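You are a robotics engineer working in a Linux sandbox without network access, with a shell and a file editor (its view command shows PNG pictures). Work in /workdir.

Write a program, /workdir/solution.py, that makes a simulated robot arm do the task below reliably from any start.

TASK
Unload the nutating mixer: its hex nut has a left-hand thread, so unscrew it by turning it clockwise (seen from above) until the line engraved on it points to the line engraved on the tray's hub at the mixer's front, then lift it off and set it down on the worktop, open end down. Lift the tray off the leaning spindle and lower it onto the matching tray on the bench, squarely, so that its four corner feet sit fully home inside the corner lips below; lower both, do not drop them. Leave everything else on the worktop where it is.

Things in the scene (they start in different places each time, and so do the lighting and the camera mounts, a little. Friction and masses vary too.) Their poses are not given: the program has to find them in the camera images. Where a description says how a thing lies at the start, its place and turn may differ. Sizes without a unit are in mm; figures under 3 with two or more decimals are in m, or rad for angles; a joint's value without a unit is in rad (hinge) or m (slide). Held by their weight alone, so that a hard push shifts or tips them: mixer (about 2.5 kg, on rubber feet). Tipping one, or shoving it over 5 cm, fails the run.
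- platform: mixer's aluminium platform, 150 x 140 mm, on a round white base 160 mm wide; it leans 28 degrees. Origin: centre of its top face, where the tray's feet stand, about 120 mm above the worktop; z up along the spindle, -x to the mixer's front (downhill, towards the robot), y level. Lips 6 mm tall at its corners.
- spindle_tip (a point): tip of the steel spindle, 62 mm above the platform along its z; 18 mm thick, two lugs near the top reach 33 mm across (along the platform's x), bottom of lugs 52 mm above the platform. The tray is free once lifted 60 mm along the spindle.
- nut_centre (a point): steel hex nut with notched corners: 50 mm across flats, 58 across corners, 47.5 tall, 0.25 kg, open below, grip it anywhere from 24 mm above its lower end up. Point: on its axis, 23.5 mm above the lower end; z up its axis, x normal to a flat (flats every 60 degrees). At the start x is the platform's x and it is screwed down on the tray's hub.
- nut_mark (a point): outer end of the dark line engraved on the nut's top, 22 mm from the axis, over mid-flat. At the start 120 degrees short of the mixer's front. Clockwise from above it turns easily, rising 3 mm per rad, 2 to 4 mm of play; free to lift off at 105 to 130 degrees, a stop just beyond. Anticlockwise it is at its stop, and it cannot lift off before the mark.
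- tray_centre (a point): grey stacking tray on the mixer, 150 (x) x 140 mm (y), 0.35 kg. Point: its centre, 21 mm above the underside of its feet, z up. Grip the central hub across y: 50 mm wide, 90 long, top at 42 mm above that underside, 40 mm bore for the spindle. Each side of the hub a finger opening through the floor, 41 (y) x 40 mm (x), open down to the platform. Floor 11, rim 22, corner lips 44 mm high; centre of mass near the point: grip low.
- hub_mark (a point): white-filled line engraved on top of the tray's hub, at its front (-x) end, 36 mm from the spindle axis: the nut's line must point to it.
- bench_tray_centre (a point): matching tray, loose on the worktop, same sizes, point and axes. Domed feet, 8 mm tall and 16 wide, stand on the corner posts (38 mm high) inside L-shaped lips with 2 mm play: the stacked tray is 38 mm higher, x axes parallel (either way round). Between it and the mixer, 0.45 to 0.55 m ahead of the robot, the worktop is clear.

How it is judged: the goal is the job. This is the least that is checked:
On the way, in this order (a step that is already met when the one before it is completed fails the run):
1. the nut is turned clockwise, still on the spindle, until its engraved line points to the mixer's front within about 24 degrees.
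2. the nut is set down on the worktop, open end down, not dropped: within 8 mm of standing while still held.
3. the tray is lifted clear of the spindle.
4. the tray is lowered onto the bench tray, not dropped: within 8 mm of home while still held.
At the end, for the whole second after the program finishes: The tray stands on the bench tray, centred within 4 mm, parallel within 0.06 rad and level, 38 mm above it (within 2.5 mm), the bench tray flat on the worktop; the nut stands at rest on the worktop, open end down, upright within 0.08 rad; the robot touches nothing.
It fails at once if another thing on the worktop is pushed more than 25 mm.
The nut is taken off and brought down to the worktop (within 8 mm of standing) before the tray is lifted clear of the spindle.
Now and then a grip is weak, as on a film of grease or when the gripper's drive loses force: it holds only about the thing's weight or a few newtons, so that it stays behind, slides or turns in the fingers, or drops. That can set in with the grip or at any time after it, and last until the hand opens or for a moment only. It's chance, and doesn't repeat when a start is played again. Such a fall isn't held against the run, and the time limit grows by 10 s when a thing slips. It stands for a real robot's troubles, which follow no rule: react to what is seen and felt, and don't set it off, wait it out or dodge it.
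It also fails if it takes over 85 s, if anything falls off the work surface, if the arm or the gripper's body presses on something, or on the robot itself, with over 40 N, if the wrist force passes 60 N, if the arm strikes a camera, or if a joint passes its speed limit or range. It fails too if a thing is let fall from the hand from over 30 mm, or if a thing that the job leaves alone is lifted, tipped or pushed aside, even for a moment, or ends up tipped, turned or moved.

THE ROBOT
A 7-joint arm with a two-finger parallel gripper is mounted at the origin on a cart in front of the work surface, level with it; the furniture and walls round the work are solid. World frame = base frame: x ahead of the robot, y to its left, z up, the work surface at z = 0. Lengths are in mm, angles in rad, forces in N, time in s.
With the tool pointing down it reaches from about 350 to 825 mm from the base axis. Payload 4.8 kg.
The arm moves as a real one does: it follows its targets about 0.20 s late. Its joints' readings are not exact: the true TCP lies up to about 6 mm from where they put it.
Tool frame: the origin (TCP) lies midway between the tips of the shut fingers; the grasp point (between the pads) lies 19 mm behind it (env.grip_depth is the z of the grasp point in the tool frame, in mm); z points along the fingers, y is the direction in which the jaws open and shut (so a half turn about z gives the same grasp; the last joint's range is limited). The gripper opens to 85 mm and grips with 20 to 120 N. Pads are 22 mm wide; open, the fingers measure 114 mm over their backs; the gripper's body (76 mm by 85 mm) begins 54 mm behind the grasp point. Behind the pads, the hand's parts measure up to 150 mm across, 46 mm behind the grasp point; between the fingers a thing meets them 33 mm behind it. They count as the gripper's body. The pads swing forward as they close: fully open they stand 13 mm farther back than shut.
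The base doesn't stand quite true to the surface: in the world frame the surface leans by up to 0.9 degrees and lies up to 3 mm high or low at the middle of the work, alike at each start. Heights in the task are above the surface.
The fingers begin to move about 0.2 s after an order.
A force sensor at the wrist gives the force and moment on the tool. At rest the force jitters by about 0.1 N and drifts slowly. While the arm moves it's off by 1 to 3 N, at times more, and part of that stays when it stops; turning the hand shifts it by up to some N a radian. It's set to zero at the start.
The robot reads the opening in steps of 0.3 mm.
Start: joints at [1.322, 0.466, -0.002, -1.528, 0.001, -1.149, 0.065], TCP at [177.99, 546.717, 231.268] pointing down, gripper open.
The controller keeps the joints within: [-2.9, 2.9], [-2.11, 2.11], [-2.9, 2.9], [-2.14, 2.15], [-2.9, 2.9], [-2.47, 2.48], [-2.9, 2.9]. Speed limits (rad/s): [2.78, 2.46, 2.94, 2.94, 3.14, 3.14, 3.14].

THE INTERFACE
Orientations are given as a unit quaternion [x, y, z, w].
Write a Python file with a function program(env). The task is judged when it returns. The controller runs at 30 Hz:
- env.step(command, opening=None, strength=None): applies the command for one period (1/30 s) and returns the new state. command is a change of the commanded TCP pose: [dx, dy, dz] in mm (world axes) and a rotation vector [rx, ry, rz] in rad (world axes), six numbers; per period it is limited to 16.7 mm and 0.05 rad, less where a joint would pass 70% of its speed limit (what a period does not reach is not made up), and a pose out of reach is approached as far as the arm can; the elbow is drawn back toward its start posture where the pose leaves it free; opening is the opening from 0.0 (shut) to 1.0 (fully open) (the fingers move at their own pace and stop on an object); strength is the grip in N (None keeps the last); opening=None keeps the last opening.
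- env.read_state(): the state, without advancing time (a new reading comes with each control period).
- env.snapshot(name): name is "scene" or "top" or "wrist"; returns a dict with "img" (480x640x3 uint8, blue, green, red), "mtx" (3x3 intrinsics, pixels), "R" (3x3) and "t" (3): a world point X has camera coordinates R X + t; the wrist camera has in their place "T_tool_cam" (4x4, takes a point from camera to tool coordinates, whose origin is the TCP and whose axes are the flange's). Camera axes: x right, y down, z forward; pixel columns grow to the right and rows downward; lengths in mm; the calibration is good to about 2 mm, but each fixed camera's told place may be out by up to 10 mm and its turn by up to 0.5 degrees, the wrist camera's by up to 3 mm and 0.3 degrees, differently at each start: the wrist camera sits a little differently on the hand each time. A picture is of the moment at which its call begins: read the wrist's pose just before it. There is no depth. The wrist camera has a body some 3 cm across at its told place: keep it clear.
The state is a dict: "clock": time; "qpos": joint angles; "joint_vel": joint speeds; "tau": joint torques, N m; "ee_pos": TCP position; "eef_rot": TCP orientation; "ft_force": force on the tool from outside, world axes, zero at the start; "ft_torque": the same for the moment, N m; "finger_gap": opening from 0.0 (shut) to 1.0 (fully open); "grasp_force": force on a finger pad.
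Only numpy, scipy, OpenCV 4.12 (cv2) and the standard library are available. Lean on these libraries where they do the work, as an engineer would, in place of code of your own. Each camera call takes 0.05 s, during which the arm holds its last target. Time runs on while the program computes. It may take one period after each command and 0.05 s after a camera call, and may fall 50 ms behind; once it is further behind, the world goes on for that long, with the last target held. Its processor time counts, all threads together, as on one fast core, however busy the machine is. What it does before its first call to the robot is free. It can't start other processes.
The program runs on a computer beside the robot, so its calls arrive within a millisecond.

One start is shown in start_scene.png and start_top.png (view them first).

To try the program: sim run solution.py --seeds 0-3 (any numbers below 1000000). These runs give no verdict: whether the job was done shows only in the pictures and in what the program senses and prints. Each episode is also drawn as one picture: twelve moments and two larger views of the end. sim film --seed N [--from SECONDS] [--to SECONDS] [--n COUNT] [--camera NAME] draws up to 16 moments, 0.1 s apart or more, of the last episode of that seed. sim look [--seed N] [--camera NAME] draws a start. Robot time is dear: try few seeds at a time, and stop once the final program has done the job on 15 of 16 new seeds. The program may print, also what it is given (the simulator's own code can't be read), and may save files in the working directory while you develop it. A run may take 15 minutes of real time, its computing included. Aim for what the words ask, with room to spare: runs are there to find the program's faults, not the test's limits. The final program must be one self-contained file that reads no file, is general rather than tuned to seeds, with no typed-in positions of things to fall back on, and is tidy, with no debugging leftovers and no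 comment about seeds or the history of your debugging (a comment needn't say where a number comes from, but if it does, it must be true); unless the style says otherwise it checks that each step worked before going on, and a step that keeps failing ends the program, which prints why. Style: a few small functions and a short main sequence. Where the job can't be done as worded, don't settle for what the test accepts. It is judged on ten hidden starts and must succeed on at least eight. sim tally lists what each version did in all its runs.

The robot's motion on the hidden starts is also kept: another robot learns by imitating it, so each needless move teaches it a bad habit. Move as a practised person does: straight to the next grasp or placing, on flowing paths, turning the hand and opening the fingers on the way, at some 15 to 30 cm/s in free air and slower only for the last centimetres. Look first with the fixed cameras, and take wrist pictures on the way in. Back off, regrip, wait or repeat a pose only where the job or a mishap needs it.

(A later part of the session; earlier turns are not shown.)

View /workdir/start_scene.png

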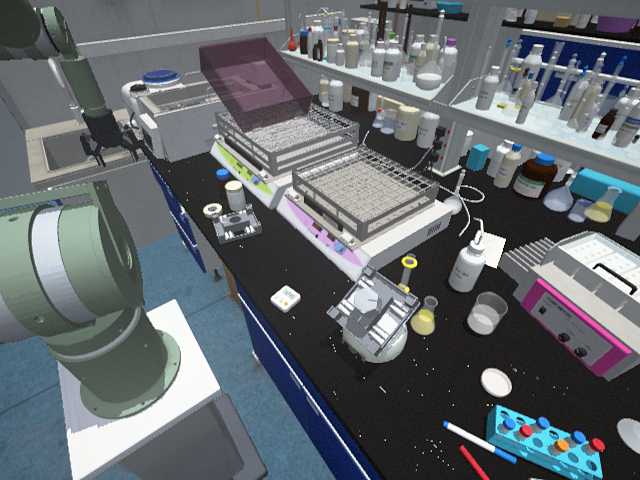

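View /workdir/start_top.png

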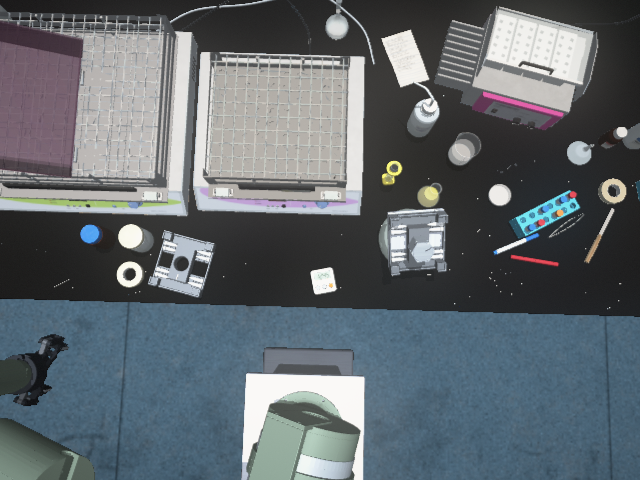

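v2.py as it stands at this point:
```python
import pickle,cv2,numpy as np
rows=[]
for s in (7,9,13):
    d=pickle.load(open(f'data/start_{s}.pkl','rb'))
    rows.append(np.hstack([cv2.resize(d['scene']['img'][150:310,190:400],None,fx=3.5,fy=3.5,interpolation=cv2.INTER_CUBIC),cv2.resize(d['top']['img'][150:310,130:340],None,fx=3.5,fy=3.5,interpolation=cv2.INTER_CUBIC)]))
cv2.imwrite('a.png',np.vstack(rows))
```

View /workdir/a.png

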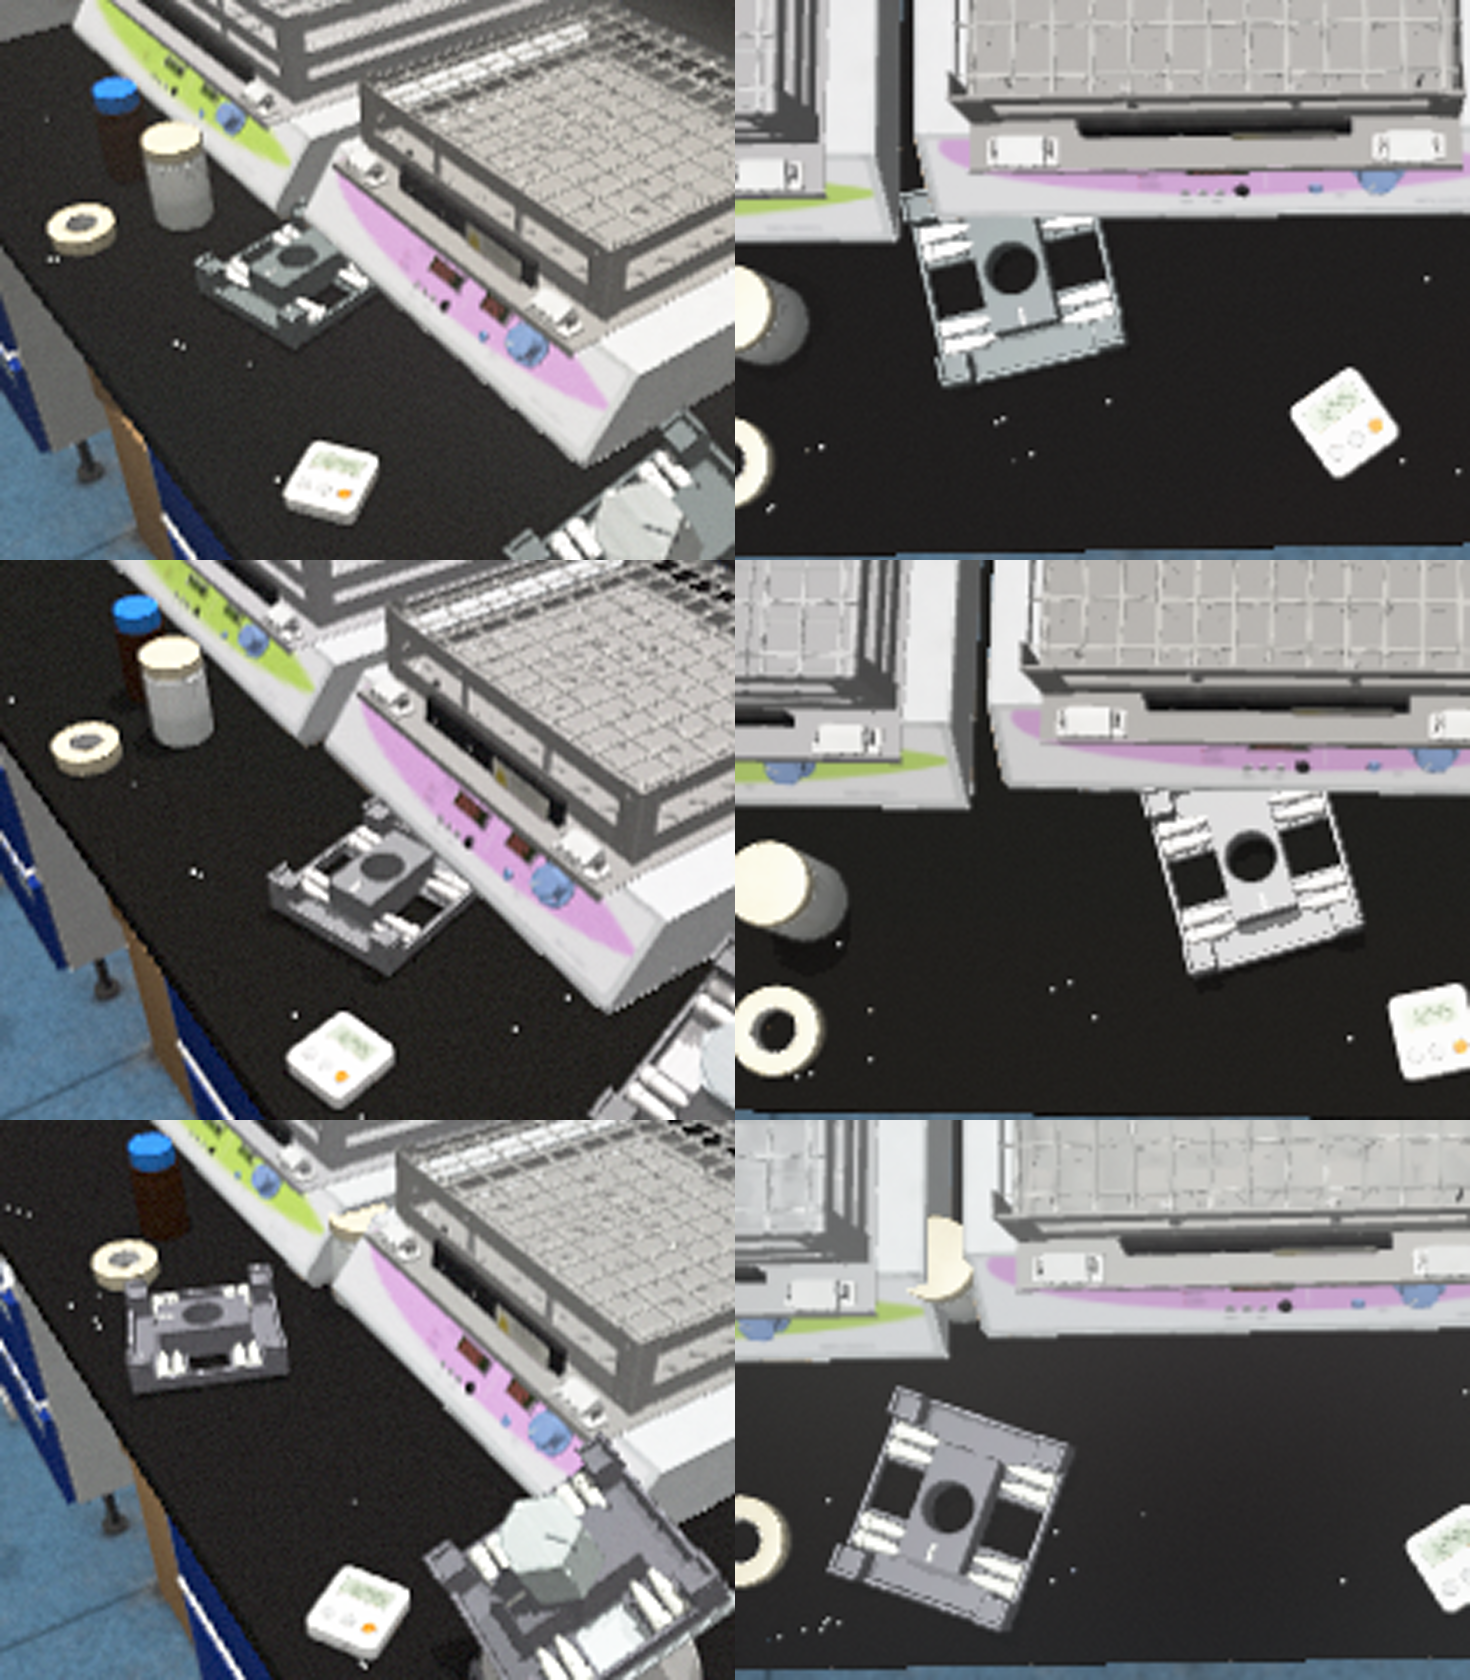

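```bash
cd /workdir; cat > survey.py <<'E'
import pickle,numpy as np
from scipy.spatial.transform import Rotation as Ro
def program(env):
    s=env.read_state(); P=[s['ee_pos'].copy(),Ro.from_quat(s['eef_rot'])]; log=[];shots=[]
    def go(p,R,op=None,v=250,settle=12):
        p0,R0=P; w=(R*R0.inv()).as_rotvec(); n=int(30*1.6*max(np.linalg.norm(p-p0)/v/1.3,np.linalg.norm(w)/1.1,.3))
        for i in range(1,n+1+settle):
            u=min(i/n,1);u=u*u*(3-2*u); q=p0+u*(p-p0);Q=Ro.from_rotvec(u*w)*R0
            s=env.step(np.r_[q-P[0],(Q*P[1].inv()).as_rotvec()],op);P[:]=q,Q;log.append((s,q,Q.as_quat()))
    def shot():
        s=env.read_state();c=env.snapshot('wrist');shots.append((s,c))
    D=Ro.from_euler('x',np.pi)
    def Z(a):return Ro.from_euler('z',a,degrees=True)
    b=np.array([452,288,0.])
    go(b+[0,0,200],Z(40)*D);shot()
    go(b+[0,0,110],Z(0)*D);shot()
    go(b+[-50,-20,110],Z(0)*Ro.from_euler('y',-25,degrees=True)*D);shot()
    go(b+[0,-80,130],Z(-70)*Ro.from_euler('y',20,degrees=True)*D);shot()
    M=Z(15)*Ro.from_euler('y',-28,degrees=True);o=np.array([484,-160,120.])
    go(np.array([400,60,330.]),Z(30)*D,settle=0)
    for h,a,op in((200,90,1),(140,30,1),(130,0,.8),(130,-60,.6),(150,-90,0.)):
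        go(o+M.apply([0,0,h]),M*Z(a)*D,op);shot()
    pickle.dump((log,shots),open('/workdir/data/survey.pkl','wb'))
E
sim run survey.py --seeds 1; cat > v3.py <<'E'
import pickle,cv2,numpy as np
log,shots=pickle.load(open('data/survey.pkl','rb'))
im=[c['img'] for s,c in shots]
cv2.imwrite('a.png',np.vstack([np.hstack(im[i:i+3]) for i in (0,3,6)]))
for s,c in shots: print(np.round(s['qpos'],2),s['ee_pos'].round(1),s['ft_force'].round(1),s['finger_gap'])
for s,q,Q in log[::15]: print(s['clock'],(s['ee_pos']-q).round(1))
E
python3 v3.py
```

View /workdir/a.png

```text
seed 1: ran (19.92 s)
  peaks (forces smoothed over 0.04 s; joint_speed as a share of its limit): {'wrist_N': 1.04, 'joint_speed': 0.68}
seed 1 drawn, picture: /workdir/pics/film_19_1.png
1 run
[ 0.77  0.47 -0.18 -1.63  0.1  -1.05 -0.14] [449.9 290.2 199.8] [-0.   0.2 -0.4] 0.9993442622950818
[ 0.8   0.61 -0.23 -1.69  0.18 -0.86  0.5 ] [452.1 289.5 110.3] [-0.9  0.3 -0.9] 0.9993442622950818
[ 1.45  0.63 -0.65 -2.11  0.07 -0.23  0.88] [402.6 269.3 109.8] [-0.6  0.7  0. ] 0.9993442622950818
[ 0.4   0.55 -0.21 -1.73  0.56 -1.    1.1 ] [452.5 211.  130.4] [-0.9  0.1 -0.1] 0.9993442622950818
[-0.08  0.08 -0.6  -1.93  0.55 -0.92 -2.79] [ 391.4 -181.9  294.5] [0.3 0.7 0.8] 0.9993442622950818
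[-0.11  0.2  -0.57 -1.96  0.7  -0.82 -1.88] [ 420.9 -177.1  246.2] [-0.3 -0.1  0.5] 0.9993442622950818
[-0.08  0.24 -0.6  -1.97  0.75 -0.81 -1.39] [ 422.5 -174.1  232.3] [-0.6 -0.1  0.1] 0.7986885245901638
[-0.02  0.27 -0.68 -1.94  0.8  -0.83 -0.38] [ 428.  -174.5  236.4] [-0.7  1.  -1.2] 0.601967213114754
[ 0.02  0.24 -0.72 -1.93  0.75 -0.86  0.18] [ 415.2 -175.8  252.2] [-1.5  0.8 -0.1] 0.0
0.0333 [-0.3  0.3  0. ]
0.5333 [-28.4  28.3   3.3]
1.0333 [-39.8  39.    6.5]
1.5333 [-31.5  22.8   5.5]
2.0333 [-1.1 -1.6  1.2]
2.5833 [ 3.7  3.6 18.8]
3.0833 [ 7.   2.4 26.6]
3.5833 [ 3.3 -0.1  2.4]
4.1333 [26.6  9.7 -1.5]
4.6333 [-1.6  1.6 -1.5]
5.1833 [-5.6 -1.8 -2.5]
5.6833 [-8.7  5.  -2.8]
6.1833 [-8.   6.3 -0.9]
6.6833 [-3.7  3.2  1.9]
7.1833 [0.5 3.3 1.4]
7.7333 [ 3.8  6.8 -8.1]
8.2333 [  6.3  14.2 -17.5]
8.7333 [  7.5  16.9 -20.6]
9.2333 [  6.8  14.5 -16.6]
9.7333 [ 4.6  6.7 -6. ]
10.2333 [-0.8 13.1  1.5]
10.7333 [ 0.1 34.7  4.2]
11.2333 [-0.4 34.9  5.4]
11.7333 [-5.5 21.6 -1.6]
12.2333 [-3.5  2.5 -2.9]
12.7833 [-2.2  0.6 11.5]
13.2833 [-0.9 -1.6 17.9]
13.7833 [ 2.4 -1.3 11.3]
14.3333 [0.7 0.9 2.2]
14.8333 [-2.4  0.9  3.1]
15.3333 [-2.7  2.  -2.5]
15.8833 [0.9 2.2 0.8]
16.3833 [ 1.  -2.7  3.2]
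16.8833 [ 0.9 -2.7  2.6]
17.3833 [3.  1.3 1.6]
17.9333 [ 2.7  1.5 -7.3]
18.4333 [-2.   0.7 -1.5]
```

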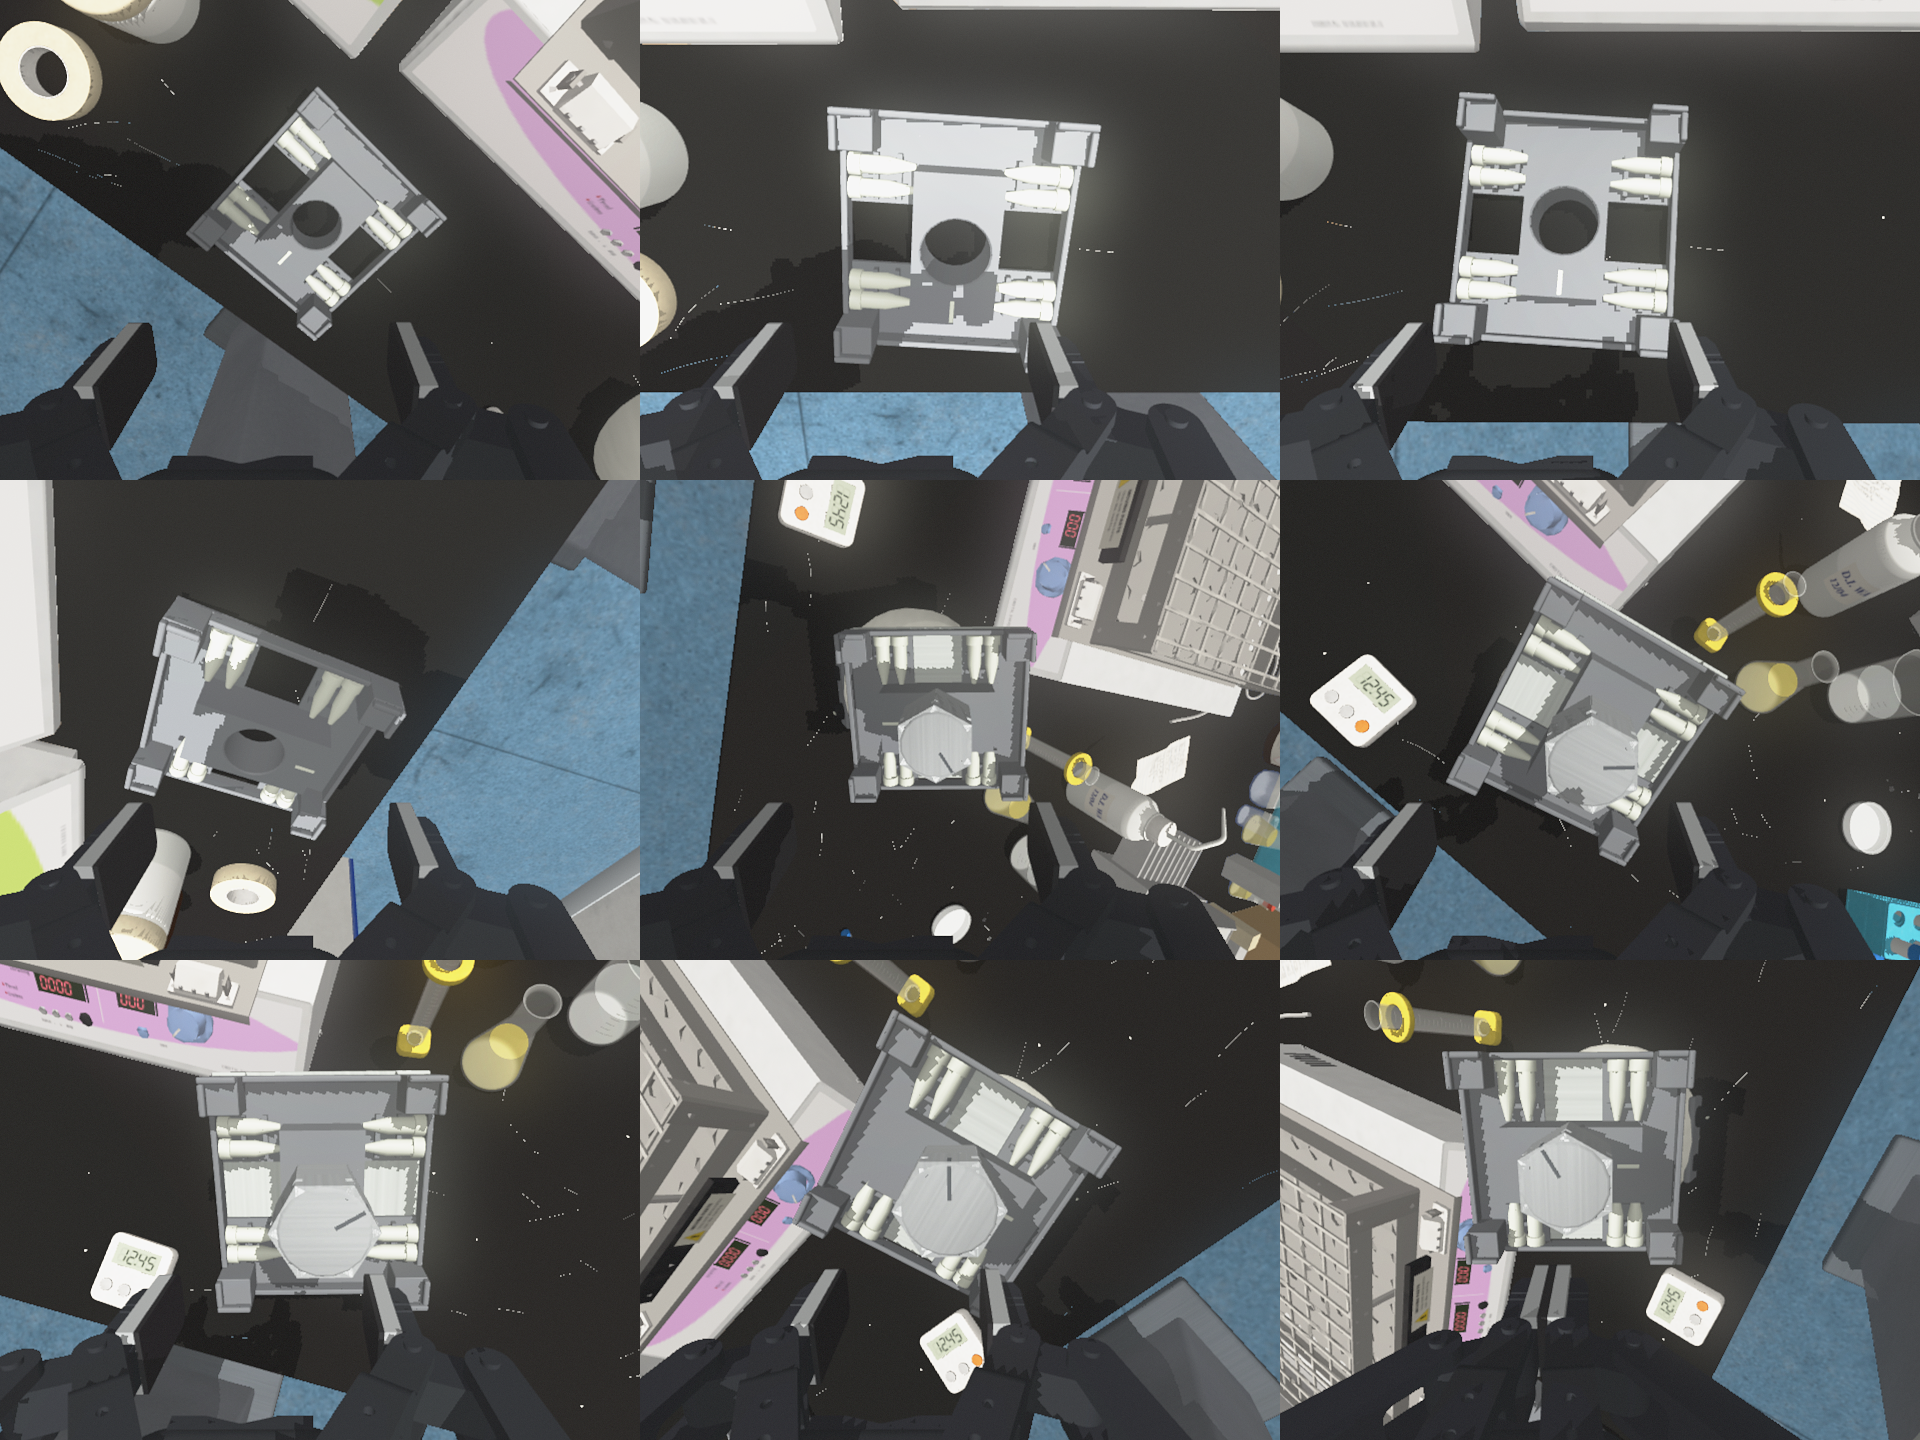

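```bash
cd /workdir; cat > v3.py <<'E'
import pickle,cv2,numpy as np
from scipy.spatial.transform import Rotation as Ro
from scipy.optimize import least_squares
log,shots=pickle.load(open('data/survey.pkl','rb'))
im=[c['img'] for s,c in shots]
def z(i,x,y):
    a=cv2.resize(im[i][y:y+300,x:x+320],None,fx=3,fy=3,interpolation=cv2.INTER_CUBIC);return (255*(a/255.)**.8).astype('u1')
cv2.imwrite('a.png',np.vstack([np.hstack([z(1,165,85),z(2,130,70)]),np.hstack([z(3,105,90),z(7,160,40)])]))
def fk(q,p):
    T=np.eye(4)
    for i in range(7):
        A=np.eye(4);A[:3,3]=p[3*i:3*i+3];A[:3,:3]=Ro.from_rotvec(np.array([(0,0,1),(0,1,0),(0,0,1),(0,-1,0),(0,0,1),(0,-1,0),(0,0,1)][i])*q[i]).as_matrix();T=T@A
    return T[:3,3]+T[:3,:3]@p[21:24],T[:3,:3]
L=log[::8]
f=lambda p:np.r_[np.concatenate([fk(s['qpos'],p)[0]-s['ee_pos'] for s,_,_ in L]),p*1e-3]
r=least_squares(f,np.zeros(24));print(r.x.reshape(-1,3).round(1),np.abs(r.fun[:-24]).max())
for s,_,_ in L[::20]:print((fk(s['qpos'],r.x)[1].T@Ro.from_quat(s['eef_rot']).as_matrix()).round(3))
for s,q,Q in log[440:540:3]: print(s['clock'],(s['ee_pos']-q).round(1),np.degrees((Ro.from_quat(s['eef_rot'])*Ro.from_quat(Q).inv()).as_rotvec()).round(2))
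E
python3 v3.py
```

View /workdir/a.png

```text
[[  0.    0.  173.5]
 [  0.   54.8 173.5]
 [ -0.   54.8 231.7]
 [  0.  -41.6 231.7]
 [ -0.  -41.6 200.6]
 [  0.  -31.9 200.6]
 [  0.  -31.9 182.8]
 [ -0.   -0.  182.8]] 0.00024551596834498923
[[-1. -0.  0.]
 [ 0. -1.  0.]
 [ 0.  0.  1.]]
[[-1. -0. -0.]
 [ 0. -1.  0.]
 [ 0.  0.  1.]]
[[-1. -0.  0.]
 [ 0. -1.  0.]
 [-0. -0.  1.]]
[[-1. -0.  0.]
 [ 0. -1.  0.]
 [-0.  0.  1.]]
15.0 [-3.3  1.7  0.3] [-2.83 -0.56  6.04]
15.1 [-3.3  2.2 -1.6] [-1.19 -0.02  2.89]
15.2 [-3.1  2.3 -2.6] [-0.31  0.27  1.16]
15.3 [-2.8  2.1 -2.5] [0.04 0.32 0.38]
15.4 [-2.6  1.8 -2.5] [0.16 0.35 0.03]
15.55 [-1.6  2.4 -2.2] [0.1  0.26 0.22]
15.65 [-0.5  3.2 -1.4] [-0.54 -0.07  1.59]
15.75 [-0.2  2.9 -0.4] [-1.44 -0.46  3.31]
15.85 [0.6 2.4 0.5] [-2.43 -0.82  5.11]
15.95 [1.  1.3 1.3] [-3.36 -1.11  6.7 ]
16.05 [ 0.3 -0.9  2.3] [-4.24 -1.35  7.89]
16.15 [ 0.7 -1.9  3.4] [-4.82 -1.66  8.66]
16.25 [ 1.1 -2.8  3.7] [-5.25 -1.8   9.16]
16.35 [ 1.1 -2.7  3.3] [-5.35 -1.79  9.39]
16.45 [ 1.  -2.7  3. ] [-5.28 -1.74  9.25]
16.55 [ 0.9 -2.7  2.9] [-5.03 -1.65  8.77]
16.65 [ 0.9 -2.7  2.8] [-4.6  -1.53  7.93]
16.75 [ 0.9 -2.7  2.7] [-3.99 -1.36  6.74]
16.85 [ 0.9 -2.7  2.7] [-3.2  -1.15  5.2 ]
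16.95 [ 0.9 -2.7  2.6] [-2.22 -0.88  3.3 ]
17.05 [ 0.9 -2.7  2.5] [-1.23 -0.62  1.37]
17.15 [ 0.7 -2.4  2.5] [-0.63 -0.45  0.32]
17.25 [ 1.1 -1.3  2.3] [-0.28 -0.36 -0.09]
17.35 [2.6 0.8 1.8] [-0.02 -0.33 -0.13]
17.5 [2.8 1.1 0.4] [-0.3  -0.17  0.61]
17.6 [ 3.6  0.7 -0.7] [-1.6  -0.55  3.07]
17.7 [ 4.8  0.6 -2.3] [-3.14 -1.03  5.92]
17.8 [ 5.3  0.8 -4.5] [-4.22 -1.34  8.  ]
17.9 [ 3.5  1.3 -6.7] [-4.59 -1.32  8.88]
18.0 [ 1.2  2.1 -8.2] [-4.26 -1.07  8.42]
18.1 [ 0.2  2.1 -7.2] [-3.31 -0.77  6.58]
18.2 [-0.4  1.6 -4.7] [-1.73 -0.36  3.43]
18.3 [-1.1  1.3 -3.1] [-0.62 -0.07  1.21]
18.4 [-1.9  0.6 -1.9] [-0.19  0.06  0.2 ]
```

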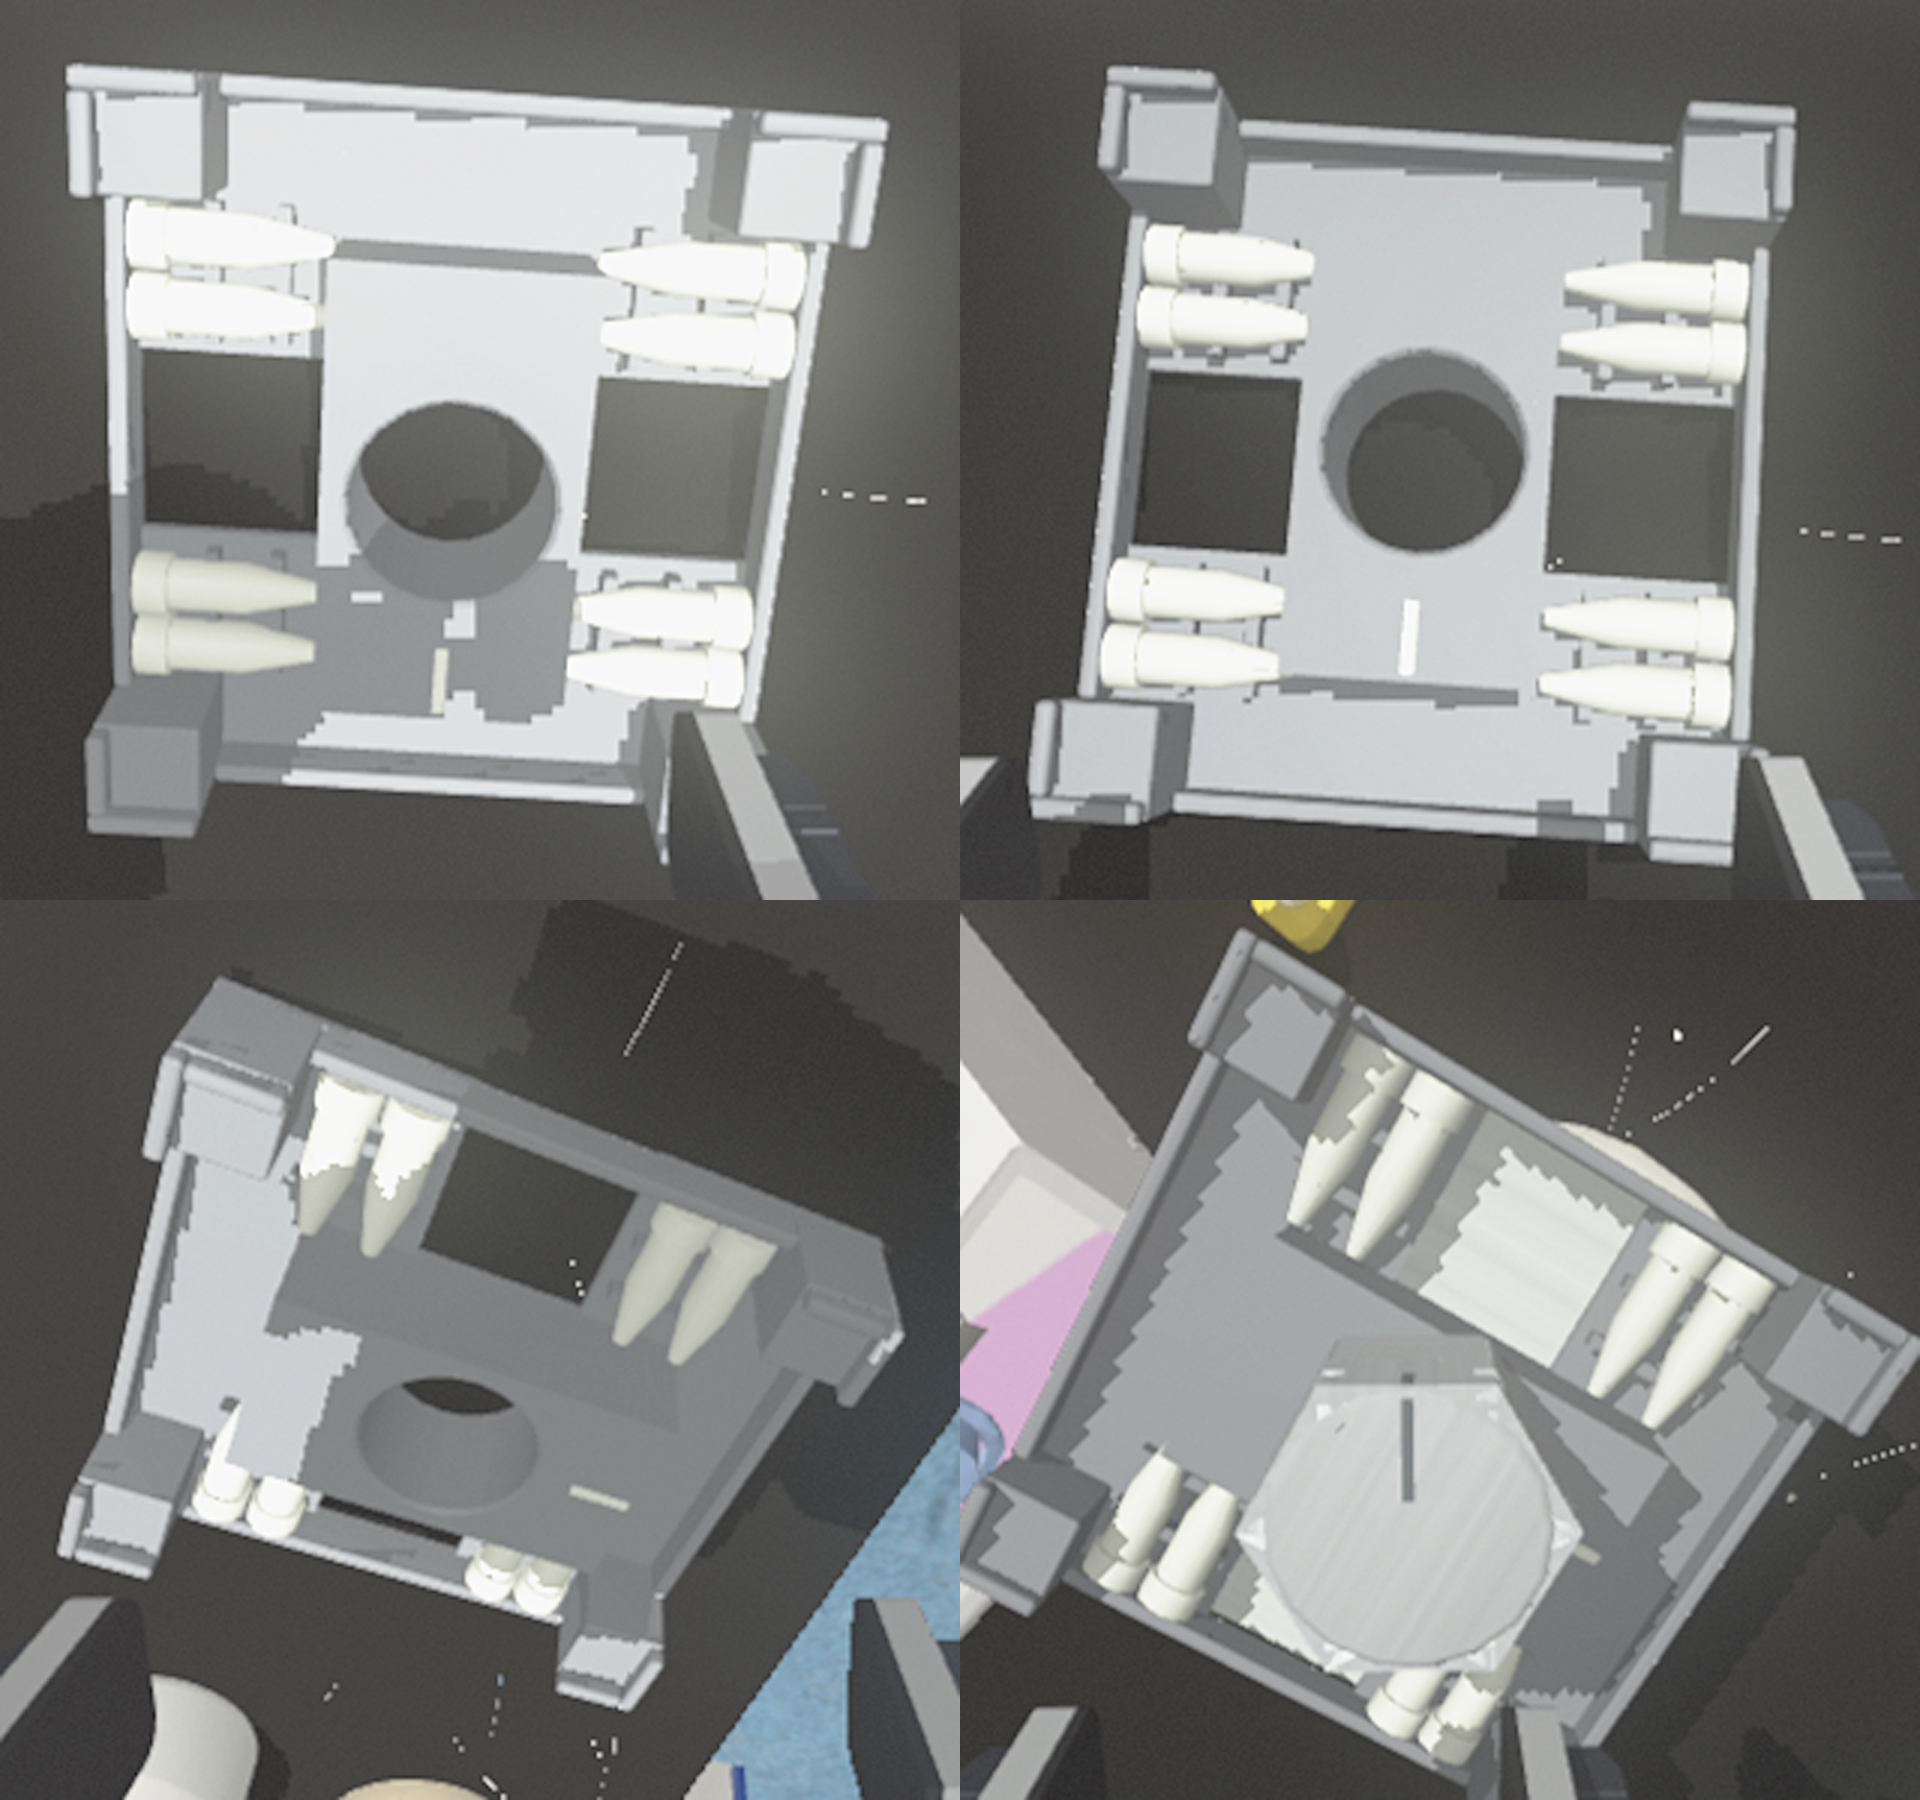

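```bash
cd /workdir; cat > vis.py <<'E'
import itertools
from collections import namedtuple

import cv2
import numpy as np
from scipy.spatial.transform import Rotation

LEAN = np.radians(28)
PLATFORM_HEIGHT = 120.0
HUB_TOP = 42.0
STACK_RISE = 38.0
NUT_HEIGHT = 47.5
NUT_FLATS = 50.0

# ---------------------------------------------------------------- poses (4x4, mm)


def pose(xyz=(0, 0, 0), rotvec=(0, 0, 0)):
    T = np.eye(4)
    T[:3, :3] = Rotation.from_rotvec(rotvec).as_matrix()
    T[:3, 3] = xyz
    return T


def up(height):
    return pose((0, 0, height))


def spin(angle):
    return pose(rotvec=(0, 0, angle))


def pitch(angle):
    return pose(rotvec=(0, angle, 0))


def apply(T, points):
    return points @ T[:3, :3].T + T[:3, 3]


def difference(A, B):
    """Shift and rotation vector that take pose A to pose B, in world axes."""
    return np.r_[B[:3, 3] - A[:3, 3], Rotation.from_matrix(B[:3, :3] @ A[:3, :3].T).as_rotvec()]


def moved(T, delta):
    """Pose T shifted, and turned about its own origin, in world axes."""
    out = pose(T[:3, 3] + delta[:3], delta[3:])
    out[:3, :3] = out[:3, :3] @ T[:3, :3]
    return out


def heading(T):
    return np.arctan2(T[1, 0], T[0, 0])


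def wrap(angle, period=2 * np.pi):
    return (angle + period / 2) % period - period / 2


inv = np.linalg.inv

# ---------------------------------------------------------------- shape models

# points on edges, their directions, and convex solids (8 planes each) that can hide them
Model = namedtuple("Model", "points tangents solids")


def prism(angles, distances, z0, z1):
    sides = [(np.cos(a), np.sin(a), 0, -d) for a, d in zip(angles, distances)]
    return np.array((sides * 2)[:6] + [(0, 0, 1, -z1), (0, 0, -1, z0)])


def block(lo, hi):
    return prism(np.arange(4) * np.pi / 2, (hi[0], hi[1], -lo[0], -lo[1]), lo[2], hi[2])


def line(a, b, spacing=4.0):
    a, b = np.array(a, float), np.array(b, float)
    length = np.linalg.norm(b - a)
    n = max(1, round(length / spacing))
    return np.c_[a + np.outer((np.arange(n) + 0.5) / n, b - a), np.tile((b - a) / length, (n, 1))]


def circle(radius, z, n=36):
    a = np.arange(n) * 2 * np.pi / n
    return np.c_[radius * np.cos(a), radius * np.sin(a), np.full(n, z), -np.sin(a), np.cos(a), np.zeros(n)]


def outer_edges(boxes):
    """Samples of the convex edges of a union of axis-aligned boxes."""
    lo, hi = boxes[:, 0], boxes[:, 1]
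    edges = []
    for box, axis in itertools.product(boxes, range(3)):
        across = [k for k in range(3) if k != axis]
        for corner in itertools.product((0, 1), repeat=2):
            ends = box.copy()
            ends[:, across] = box[corner, across]
            samples = line(*ends)
            filled = 0
            for nudge in itertools.product((-0.1, 0.1), repeat=2):
                probe = samples[:, None, :3].copy()
                probe[..., across] += nudge
                filled += ((probe > lo) & (probe < hi)).all(2).any(1)
            edges.append(samples[filled == 1])
    edges = np.vstack(edges)
    return edges[np.unique(np.round(edges[:, :3] / 2.5), axis=0, return_index=True)[1]]


def mirrored(boxes):
    flips = [(sx, sy, 1) for sx in (1, -1) for sy in (1, -1)]
    return np.unique([np.sort(np.multiply(b, f), axis=0) for b in boxes for f in flips], axis=0).astype(float)


def tray_model():
    """Origin at the underside of the feet."""
    body = mirrored([
        [(-45, -25, 8), (45, 25, HUB_TOP)],
        [(20, -70, 8), (75, 70, 11)],                           # floor
        [(71, -70, 8), (75, 70, 22)], [(-75, 66, 8), (75, 70, 22)],   # rim
        [(51, 46, 8), (75, 70, 38)],                            # posts
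        [(71, 46, 38), (75, 70, 44)], [(51, 66, 38), (75, 70, 44)],   # lips
    ])
    tubes = mirrored([[(24, 27, 11), (50, 65, 23)]])
    edges = np.vstack([outer_edges(body), circle(20, HUB_TOP)])
    return Model(edges[:, :3], edges[:, 3:], np.array([block(*b) for b in np.vstack([body, tubes])]))


def nut_model():
    """Origin at the centre of the open end."""
    flats = np.arange(6) * np.pi / 3
    corners = circle(NUT_FLATS / np.sqrt(3), 0, 12)[1::2, :3]
    shoulder = (0, 0, NUT_HEIGHT - 1.5)
    edges = []
    for a, b in zip(corners, np.roll(corners, 1, axis=0)):
        edges += [line(a, b), line(a + shoulder, b + shoulder), line(a, a + shoulder)]
    edges = np.vstack(edges)
    return Model(edges[:, :3], edges[:, 3:], prism(flats, [NUT_FLATS / 2] * 6, 0, shoulder[2])[None])


def solids_at(model, T):
    return model.solids @ inv(T)


def joined(base, part, T):
    return Model(np.vstack([base.points, apply(T, part.points)]),
                 np.vstack([base.tangents, part.tangents @ T[:3, :3].T]),
                 np.vstack([base.solids, solids_at(part, T)]))


TRAY = tray_model()
NUT = nut_model()
LOADED_TRAY = joined(TRAY, NUT, up(HUB_TOP))
NOTHING = np.empty((0, 8, 4))

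# ---------------------------------------------------------------- vision


class View:
    """One picture with its camera pose and the solids (world frame) known to stand in it."""

    def __init__(self, image, mtx, camera, screens=NOTHING):
        self.grey = np.sqrt(cv2.cvtColor(image, cv2.COLOR_BGR2GRAY).astype(np.float32))
        self.mtx, self.camera, self.screens = mtx, camera, screens
        self.P = mtx @ inv(camera)[:3]

    def project(self, points):
        h = points @ self.P[:, :3].T + self.P[:, 3]
        return h[..., :2] / np.maximum(h[..., 2:], 1)

    def sample(self, pixels):
        return cv2.remap(self.grey, pixels.astype(np.float32), None, cv2.INTER_LINEAR, borderMode=cv2.BORDER_REPLICATE)

    def on_plane(self, pixel, plane):
        """The point seen at a pixel, given that it lies in the x-y plane of a pose."""
        eye, ray = self.camera[:3, 3], self.camera[:3, :3] @ inv(self.mtx) @ np.r_[pixel, 1]
        return eye + ray * ((plane[:3, 3] - eye) @ plane[:3, 2]) / (ray @ plane[:3, 2])

    def edges(self, model, T):
        """The model's edge samples that can be seen when it is at pose T."""
        rays = apply(inv(T), self.camera[:3, 3]) - model.points
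        solids = np.vstack([model.solids, self.screens @ T]).transpose(1, 0, 2).astype(np.float32)
        depth = solids[..., :3] @ model.points.T.astype(np.float32) + (solids[..., 3:] + 0.05)
        slope = solids[..., :3] @ rays.T.astype(np.float32) + 1e-6
        cross = -depth / slope
        enter = np.where(slope < 0, cross, 0).max(0).clip(0)
        leave = np.where(slope > 0, cross, 1).min(0).clip(None, 1)
        pixels = self.project(apply(T, model.points))
        side_on = np.linalg.norm(np.cross(rays, model.tangents), axis=1) > 0.4 * np.linalg.norm(rays, axis=1)
        seen = (enter >= leave).all(0) & side_on & ((pixels > 4) & (pixels < (635, 475))).all(1)
        return model.points[seen], model.tangents[seen]

    def normals(self, points, tangents, T):
        """Pixels of edge samples and the edges' unit normals there."""
        pixels = self.project(apply(T, points))
        along = self.project(apply(T, points + tangents)) - pixels
        return pixels, along[:, ::-1] * (1, -1) / np.linalg.norm(along, axis=1, keepdims=True)

    @functools.cached_property
    def grain(self):
        """Edge direction as a doubled-angle vector, of length near 1 on clear edges."""
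        gx, gy = (cv2.Sobel(self.grey, cv2.CV_32F, dx, 1 - dx, scale=1 / 8) for dx in (1, 0))
        norm = gx * gx + gy * gy + 0.15
        return cv2.GaussianBlur(cv2.merge([(gx * gx - gy * gy) / norm, 2 * gx * gy / norm]), None, 0.8)


def slide(view, model, T, reach):
    """Slide a model up to `reach` mm in a level plane to where its edges match best: (score, pose)."""
    points, tangents = view.edges(model, T)
    if len(points) < 20:
        return 0.0, T
    pixels, n = view.normals(points, tangents, T)
    centre = apply(T, points.mean(0))
    radius = int(reach * view.mtx[0, 0] / np.linalg.norm(centre - view.camera[:3, 3])) + 1
    pixels = np.rint(pixels).astype(int)
    lo, hi = pixels.min(0), pixels.max(0) + 1
    template = np.zeros((*(hi - lo)[::-1], 2), np.float32)
    np.add.at(template, tuple((pixels - lo).T[::-1]), np.c_[n[:, 0] ** 2 - n[:, 1] ** 2, 2 * n[:, 0] * n[:, 1]])
    padded = cv2.copyMakeBorder(view.grain, *[radius] * 4, cv2.BORDER_CONSTANT)
    area = padded[lo[1]:hi[1] + 2 * radius, lo[0]:hi[0] + 2 * radius]
    _, score, _, best = cv2.minMaxLoc(cv2.matchTemplate(area, template, cv2.TM_CCORR))
    shift = view.on_plane(view.project(centre) + best - radius, pose(centre)) - centre
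    return score / len(points), pose(shift) @ T


def edge_offsets(view, pixels, normals, radius):
    """Distance along each normal to the likeliest brightness step, and that step's weight."""
    steps = np.arange(-radius - 1.5, radius + 1.6, 0.5)
    profile = view.sample(pixels[:, None] + steps[:, None] * normals[:, None])
    slope = np.abs(profile[:, 4:] - profile[:, :-4])
    left, mid, right, steps = slope[:, :-2], slope[:, 1:-1], slope[:, 2:], steps[3:-3]
    merit = ((mid >= left) & (mid > right)) * mid / (mid + 1.0) * np.exp(-(steps / radius) ** 2)
    pick = np.arange(len(pixels)), merit.argmax(1)
    left, mid, right = left[pick], mid[pick], right[pick]
    offsets = steps[pick[1]] + 0.25 * (right - left) / np.maximum(2 * mid - left - right, 1e-3)
    return offsets, (merit[pick] > 0) * mid ** 2 / (mid ** 2 + 1.0)


def fit(views, model, T, sigma, prior=None, radii=(5, 4, 3, 2, 2, 2)):
    """Refine a pose on the pictures' edges, held near `prior` by `sigma`: (share of edges matched, pose)."""
    prior = T if prior is None else prior
    seen = [(view, *view.edges(model, T)) for view in views]
    seen = [entry for entry in seen if len(entry[1])]
    count = sum(len(points) for _, points, _ in seen)
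    if count < 15:
        return 0.0, T
    for radius in radii:
        H = np.diag(1 / np.square(sigma))
        g, matched = H @ difference(T, prior), 0.0
        for view, points, tangents in seen:
            pixels, normals = view.normals(points, tangents, T)
            offsets, weights = edge_offsets(view, pixels, normals, radius)
            weights = weights / (1 + (2.5 * offsets / radius) ** 2)
            world = apply(T, points)
            depth = world @ view.P[2, :3] + view.P[2, 3]
            J = (normals @ view.P[:2, :3] - np.outer((normals * pixels).sum(1), view.P[2, :3])) / depth[:, None]
            J = np.c_[J, np.cross(world - T[:3, 3], J)]
            H, g = H + 0.25 * (J.T * weights) @ J, g + 0.25 * J.T @ (weights * offsets)
            matched += weights.sum()
        T = moved(T, np.linalg.solve(H, g))
    return matched / count, T


def fixed_view(shot):
    return View(shot["img"], shot["mtx"], inv(np.r_[np.c_[shot["R"], shot["t"]], [(0, 0, 0, 1)]]))


def search(top, model, height, lean):
    """Look over the arm's whole reach for a model that faces the robot, roughly."""
    def placed(x, y, yaw):
        return pose((x, y, height)) @ spin(yaw) @ pitch(-lean)
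    tries = [slide(top, model, placed(520, y, yaw), 170)
             for y in (-300, 0, 300) for yaw in np.radians(np.arange(-32, 33, 4))]
    tries.sort(key=lambda entry: -entry[0])
    tries = [slide(top, model, T, 10) for _, T in tries[:4]]
    T = max(tries, key=lambda entry: entry[0])[1]
    return fit([top], model, T, (10, 10, 0.5, 0.003, 0.003, 0.1), radii=(2, 2, 2, 2))
E
sed -i 's/^import itertools/import functools\nimport itertools/' vis.py
cat > dbg.py <<'E'
from vis import *
import pickle,time
def overlay(img,view,model,T,k=3,col=(0,0,255),size=None,out=None):
    p,t=view.edges(model,T); px=view.project(apply(T,p))
    a=cv2.resize(img,None,fx=k,fy=k,interpolation=cv2.INTER_CUBIC) if out is None else out
    for q in px: cv2.circle(a,tuple(np.rint((q+.5)*k-.5).astype(int)),1,col,-1)
    if size:
        c=(px.mean(0)*k).astype(int) if len(px) else (0,0); return cv2.getRectSubPix(a,(size,size),(float(c[0]),float(c[1])))
    return a
def grid(ims,n):
    ims=list(ims)
    while len(ims)%n: ims.append(ims[0]*0)
    return np.vstack([np.hstack(ims[i:i+n]) for i in range(0,len(ims),n)])
def tcp(s):
    return pose(s['ee_pos'],Rotation.from_quat(s['eef_rot']).as_rotvec())
def show(T): return np.r_[T[:3,3],np.degrees(Rotation.from_matrix(T[:3,:3]).as_euler('ZYX'))].round(1)
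np.set_printoptions(suppress=True,linewidth=200)
E
cat > t1.py <<'E'
from dbg import *
print(len(TRAY.points),len(TRAY.solids));ims=[]
for s in range(16):
    d=pickle.load(open(f'data/start_{s}.pkl','rb'));v=fixed_view(d['top']);t=time.process_time()
    a,A=search(v,LOADED_TRAY,120,LEAN);b,B=search(v,TRAY,0,0)
    print(s,round(a,2),show(A),round(b,2),show(B),round(time.process_time()-t,2))
    ims+=[overlay(d['top']['img'],v,LOADED_TRAY,A,size=240),overlay(d['top']['img'],v,TRAY,B,size=240)]
cv2.imwrite('a.png',grid(ims,8))
E
OMP_NUM_THREADS=1 python3 t1.py
```

View /workdir/a.png

```text
862 23
0 0.56 [499.8 220.9 120.  -16.9 -28.    0. ] 0.65 [ 509.8 -126.     0.     8.7   -0.    -0. ] 1.2
1 0.56 [ 483.7 -164.5  120.    15.8  -28.     0. ] 0.66 [450.2 287.1   0.   -3.7   0.    0. ] 1.08
2 0.6 [480.1 304.4 120.  -13.7 -28.    0. ] 0.64 [ 481.6 -233.4    0.   -17.5   -0.    -0. ] 1.21
3 0.57 [ 555.1 -351.5  120.1    3.4  -28.    -0. ] 0.63 [480.8 274.9   0.  -13.2   0.    0. ] 1.26
4 0.58 [460.9 185.4 120.  -15.4 -28.   -0. ] 0.65 [ 483.7 -232.2   -0.   -13.2    0.    -0. ] 1.23
5 0.57 [ 433.5 -203.1  120.    -7.6  -28.    -0. ] 0.65 [460.3 204.8   0.  -18.9  -0.    0. ] 1.23
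6 0.56 [423.8 225.1 120.   -4.2 -28.   -0. ] 0.67 [ 466.4 -159.9    0.    -6.8   -0.    -0. ] 1.1
7 0.59 [ 512.6 -292.   120.    -8.3  -28.    -0. ] 0.58 [544.8 245.8   0.   12.8  -0.    0. ] 1.25
8 0.6 [421.2 334.3 120.    9.4 -28.    0. ] 0.65 [ 511.9 -222.9    0.    -5.1   -0.    -0. ] 1.19
9 0.59 [ 567.7 -291.   120.     9.1  -28.     0. ] 0.62 [539.9 113.8   0.   16.7   0.   -0. ] 1.25
10 0.55 [529.8 275.2 120.  -12.4 -28.    0. ] 0.65 [ 506.3 -329.9    0.    13.5   -0.    -0. ] 1.16
11 0.57 [506.2 124.4 120.  -16.4 -28.   -0. ] 0.65 [ 540.8 -285.6    0.   -15.     0.    -0. ] 1.2
12 0.59 [ 459.9 -338.6  120.   -11.3  -28.     0. ] 0.65 [490.8 248.8   0.  -15.8   0.    0. ] 1.18
13 0.53 [ 510.7 -196.4  120.    -8.2  -28.    -0. ] 0.64 [460.8 336.3   0.  -20.2   0.    0. ] 1.26
14 0.53 [ 600.  -188.4  120.    12.8  -28.     0. ] 0.65 [418.6 290.9   0.    8.8   0.    0. ] 1.25
15 0.56 [528.6 295.1 120.  -15.7 -28.   -0. ] 0.63 [ 578.6 -319.1    0.    -5.5   -0.    -0. ] 1.29
```

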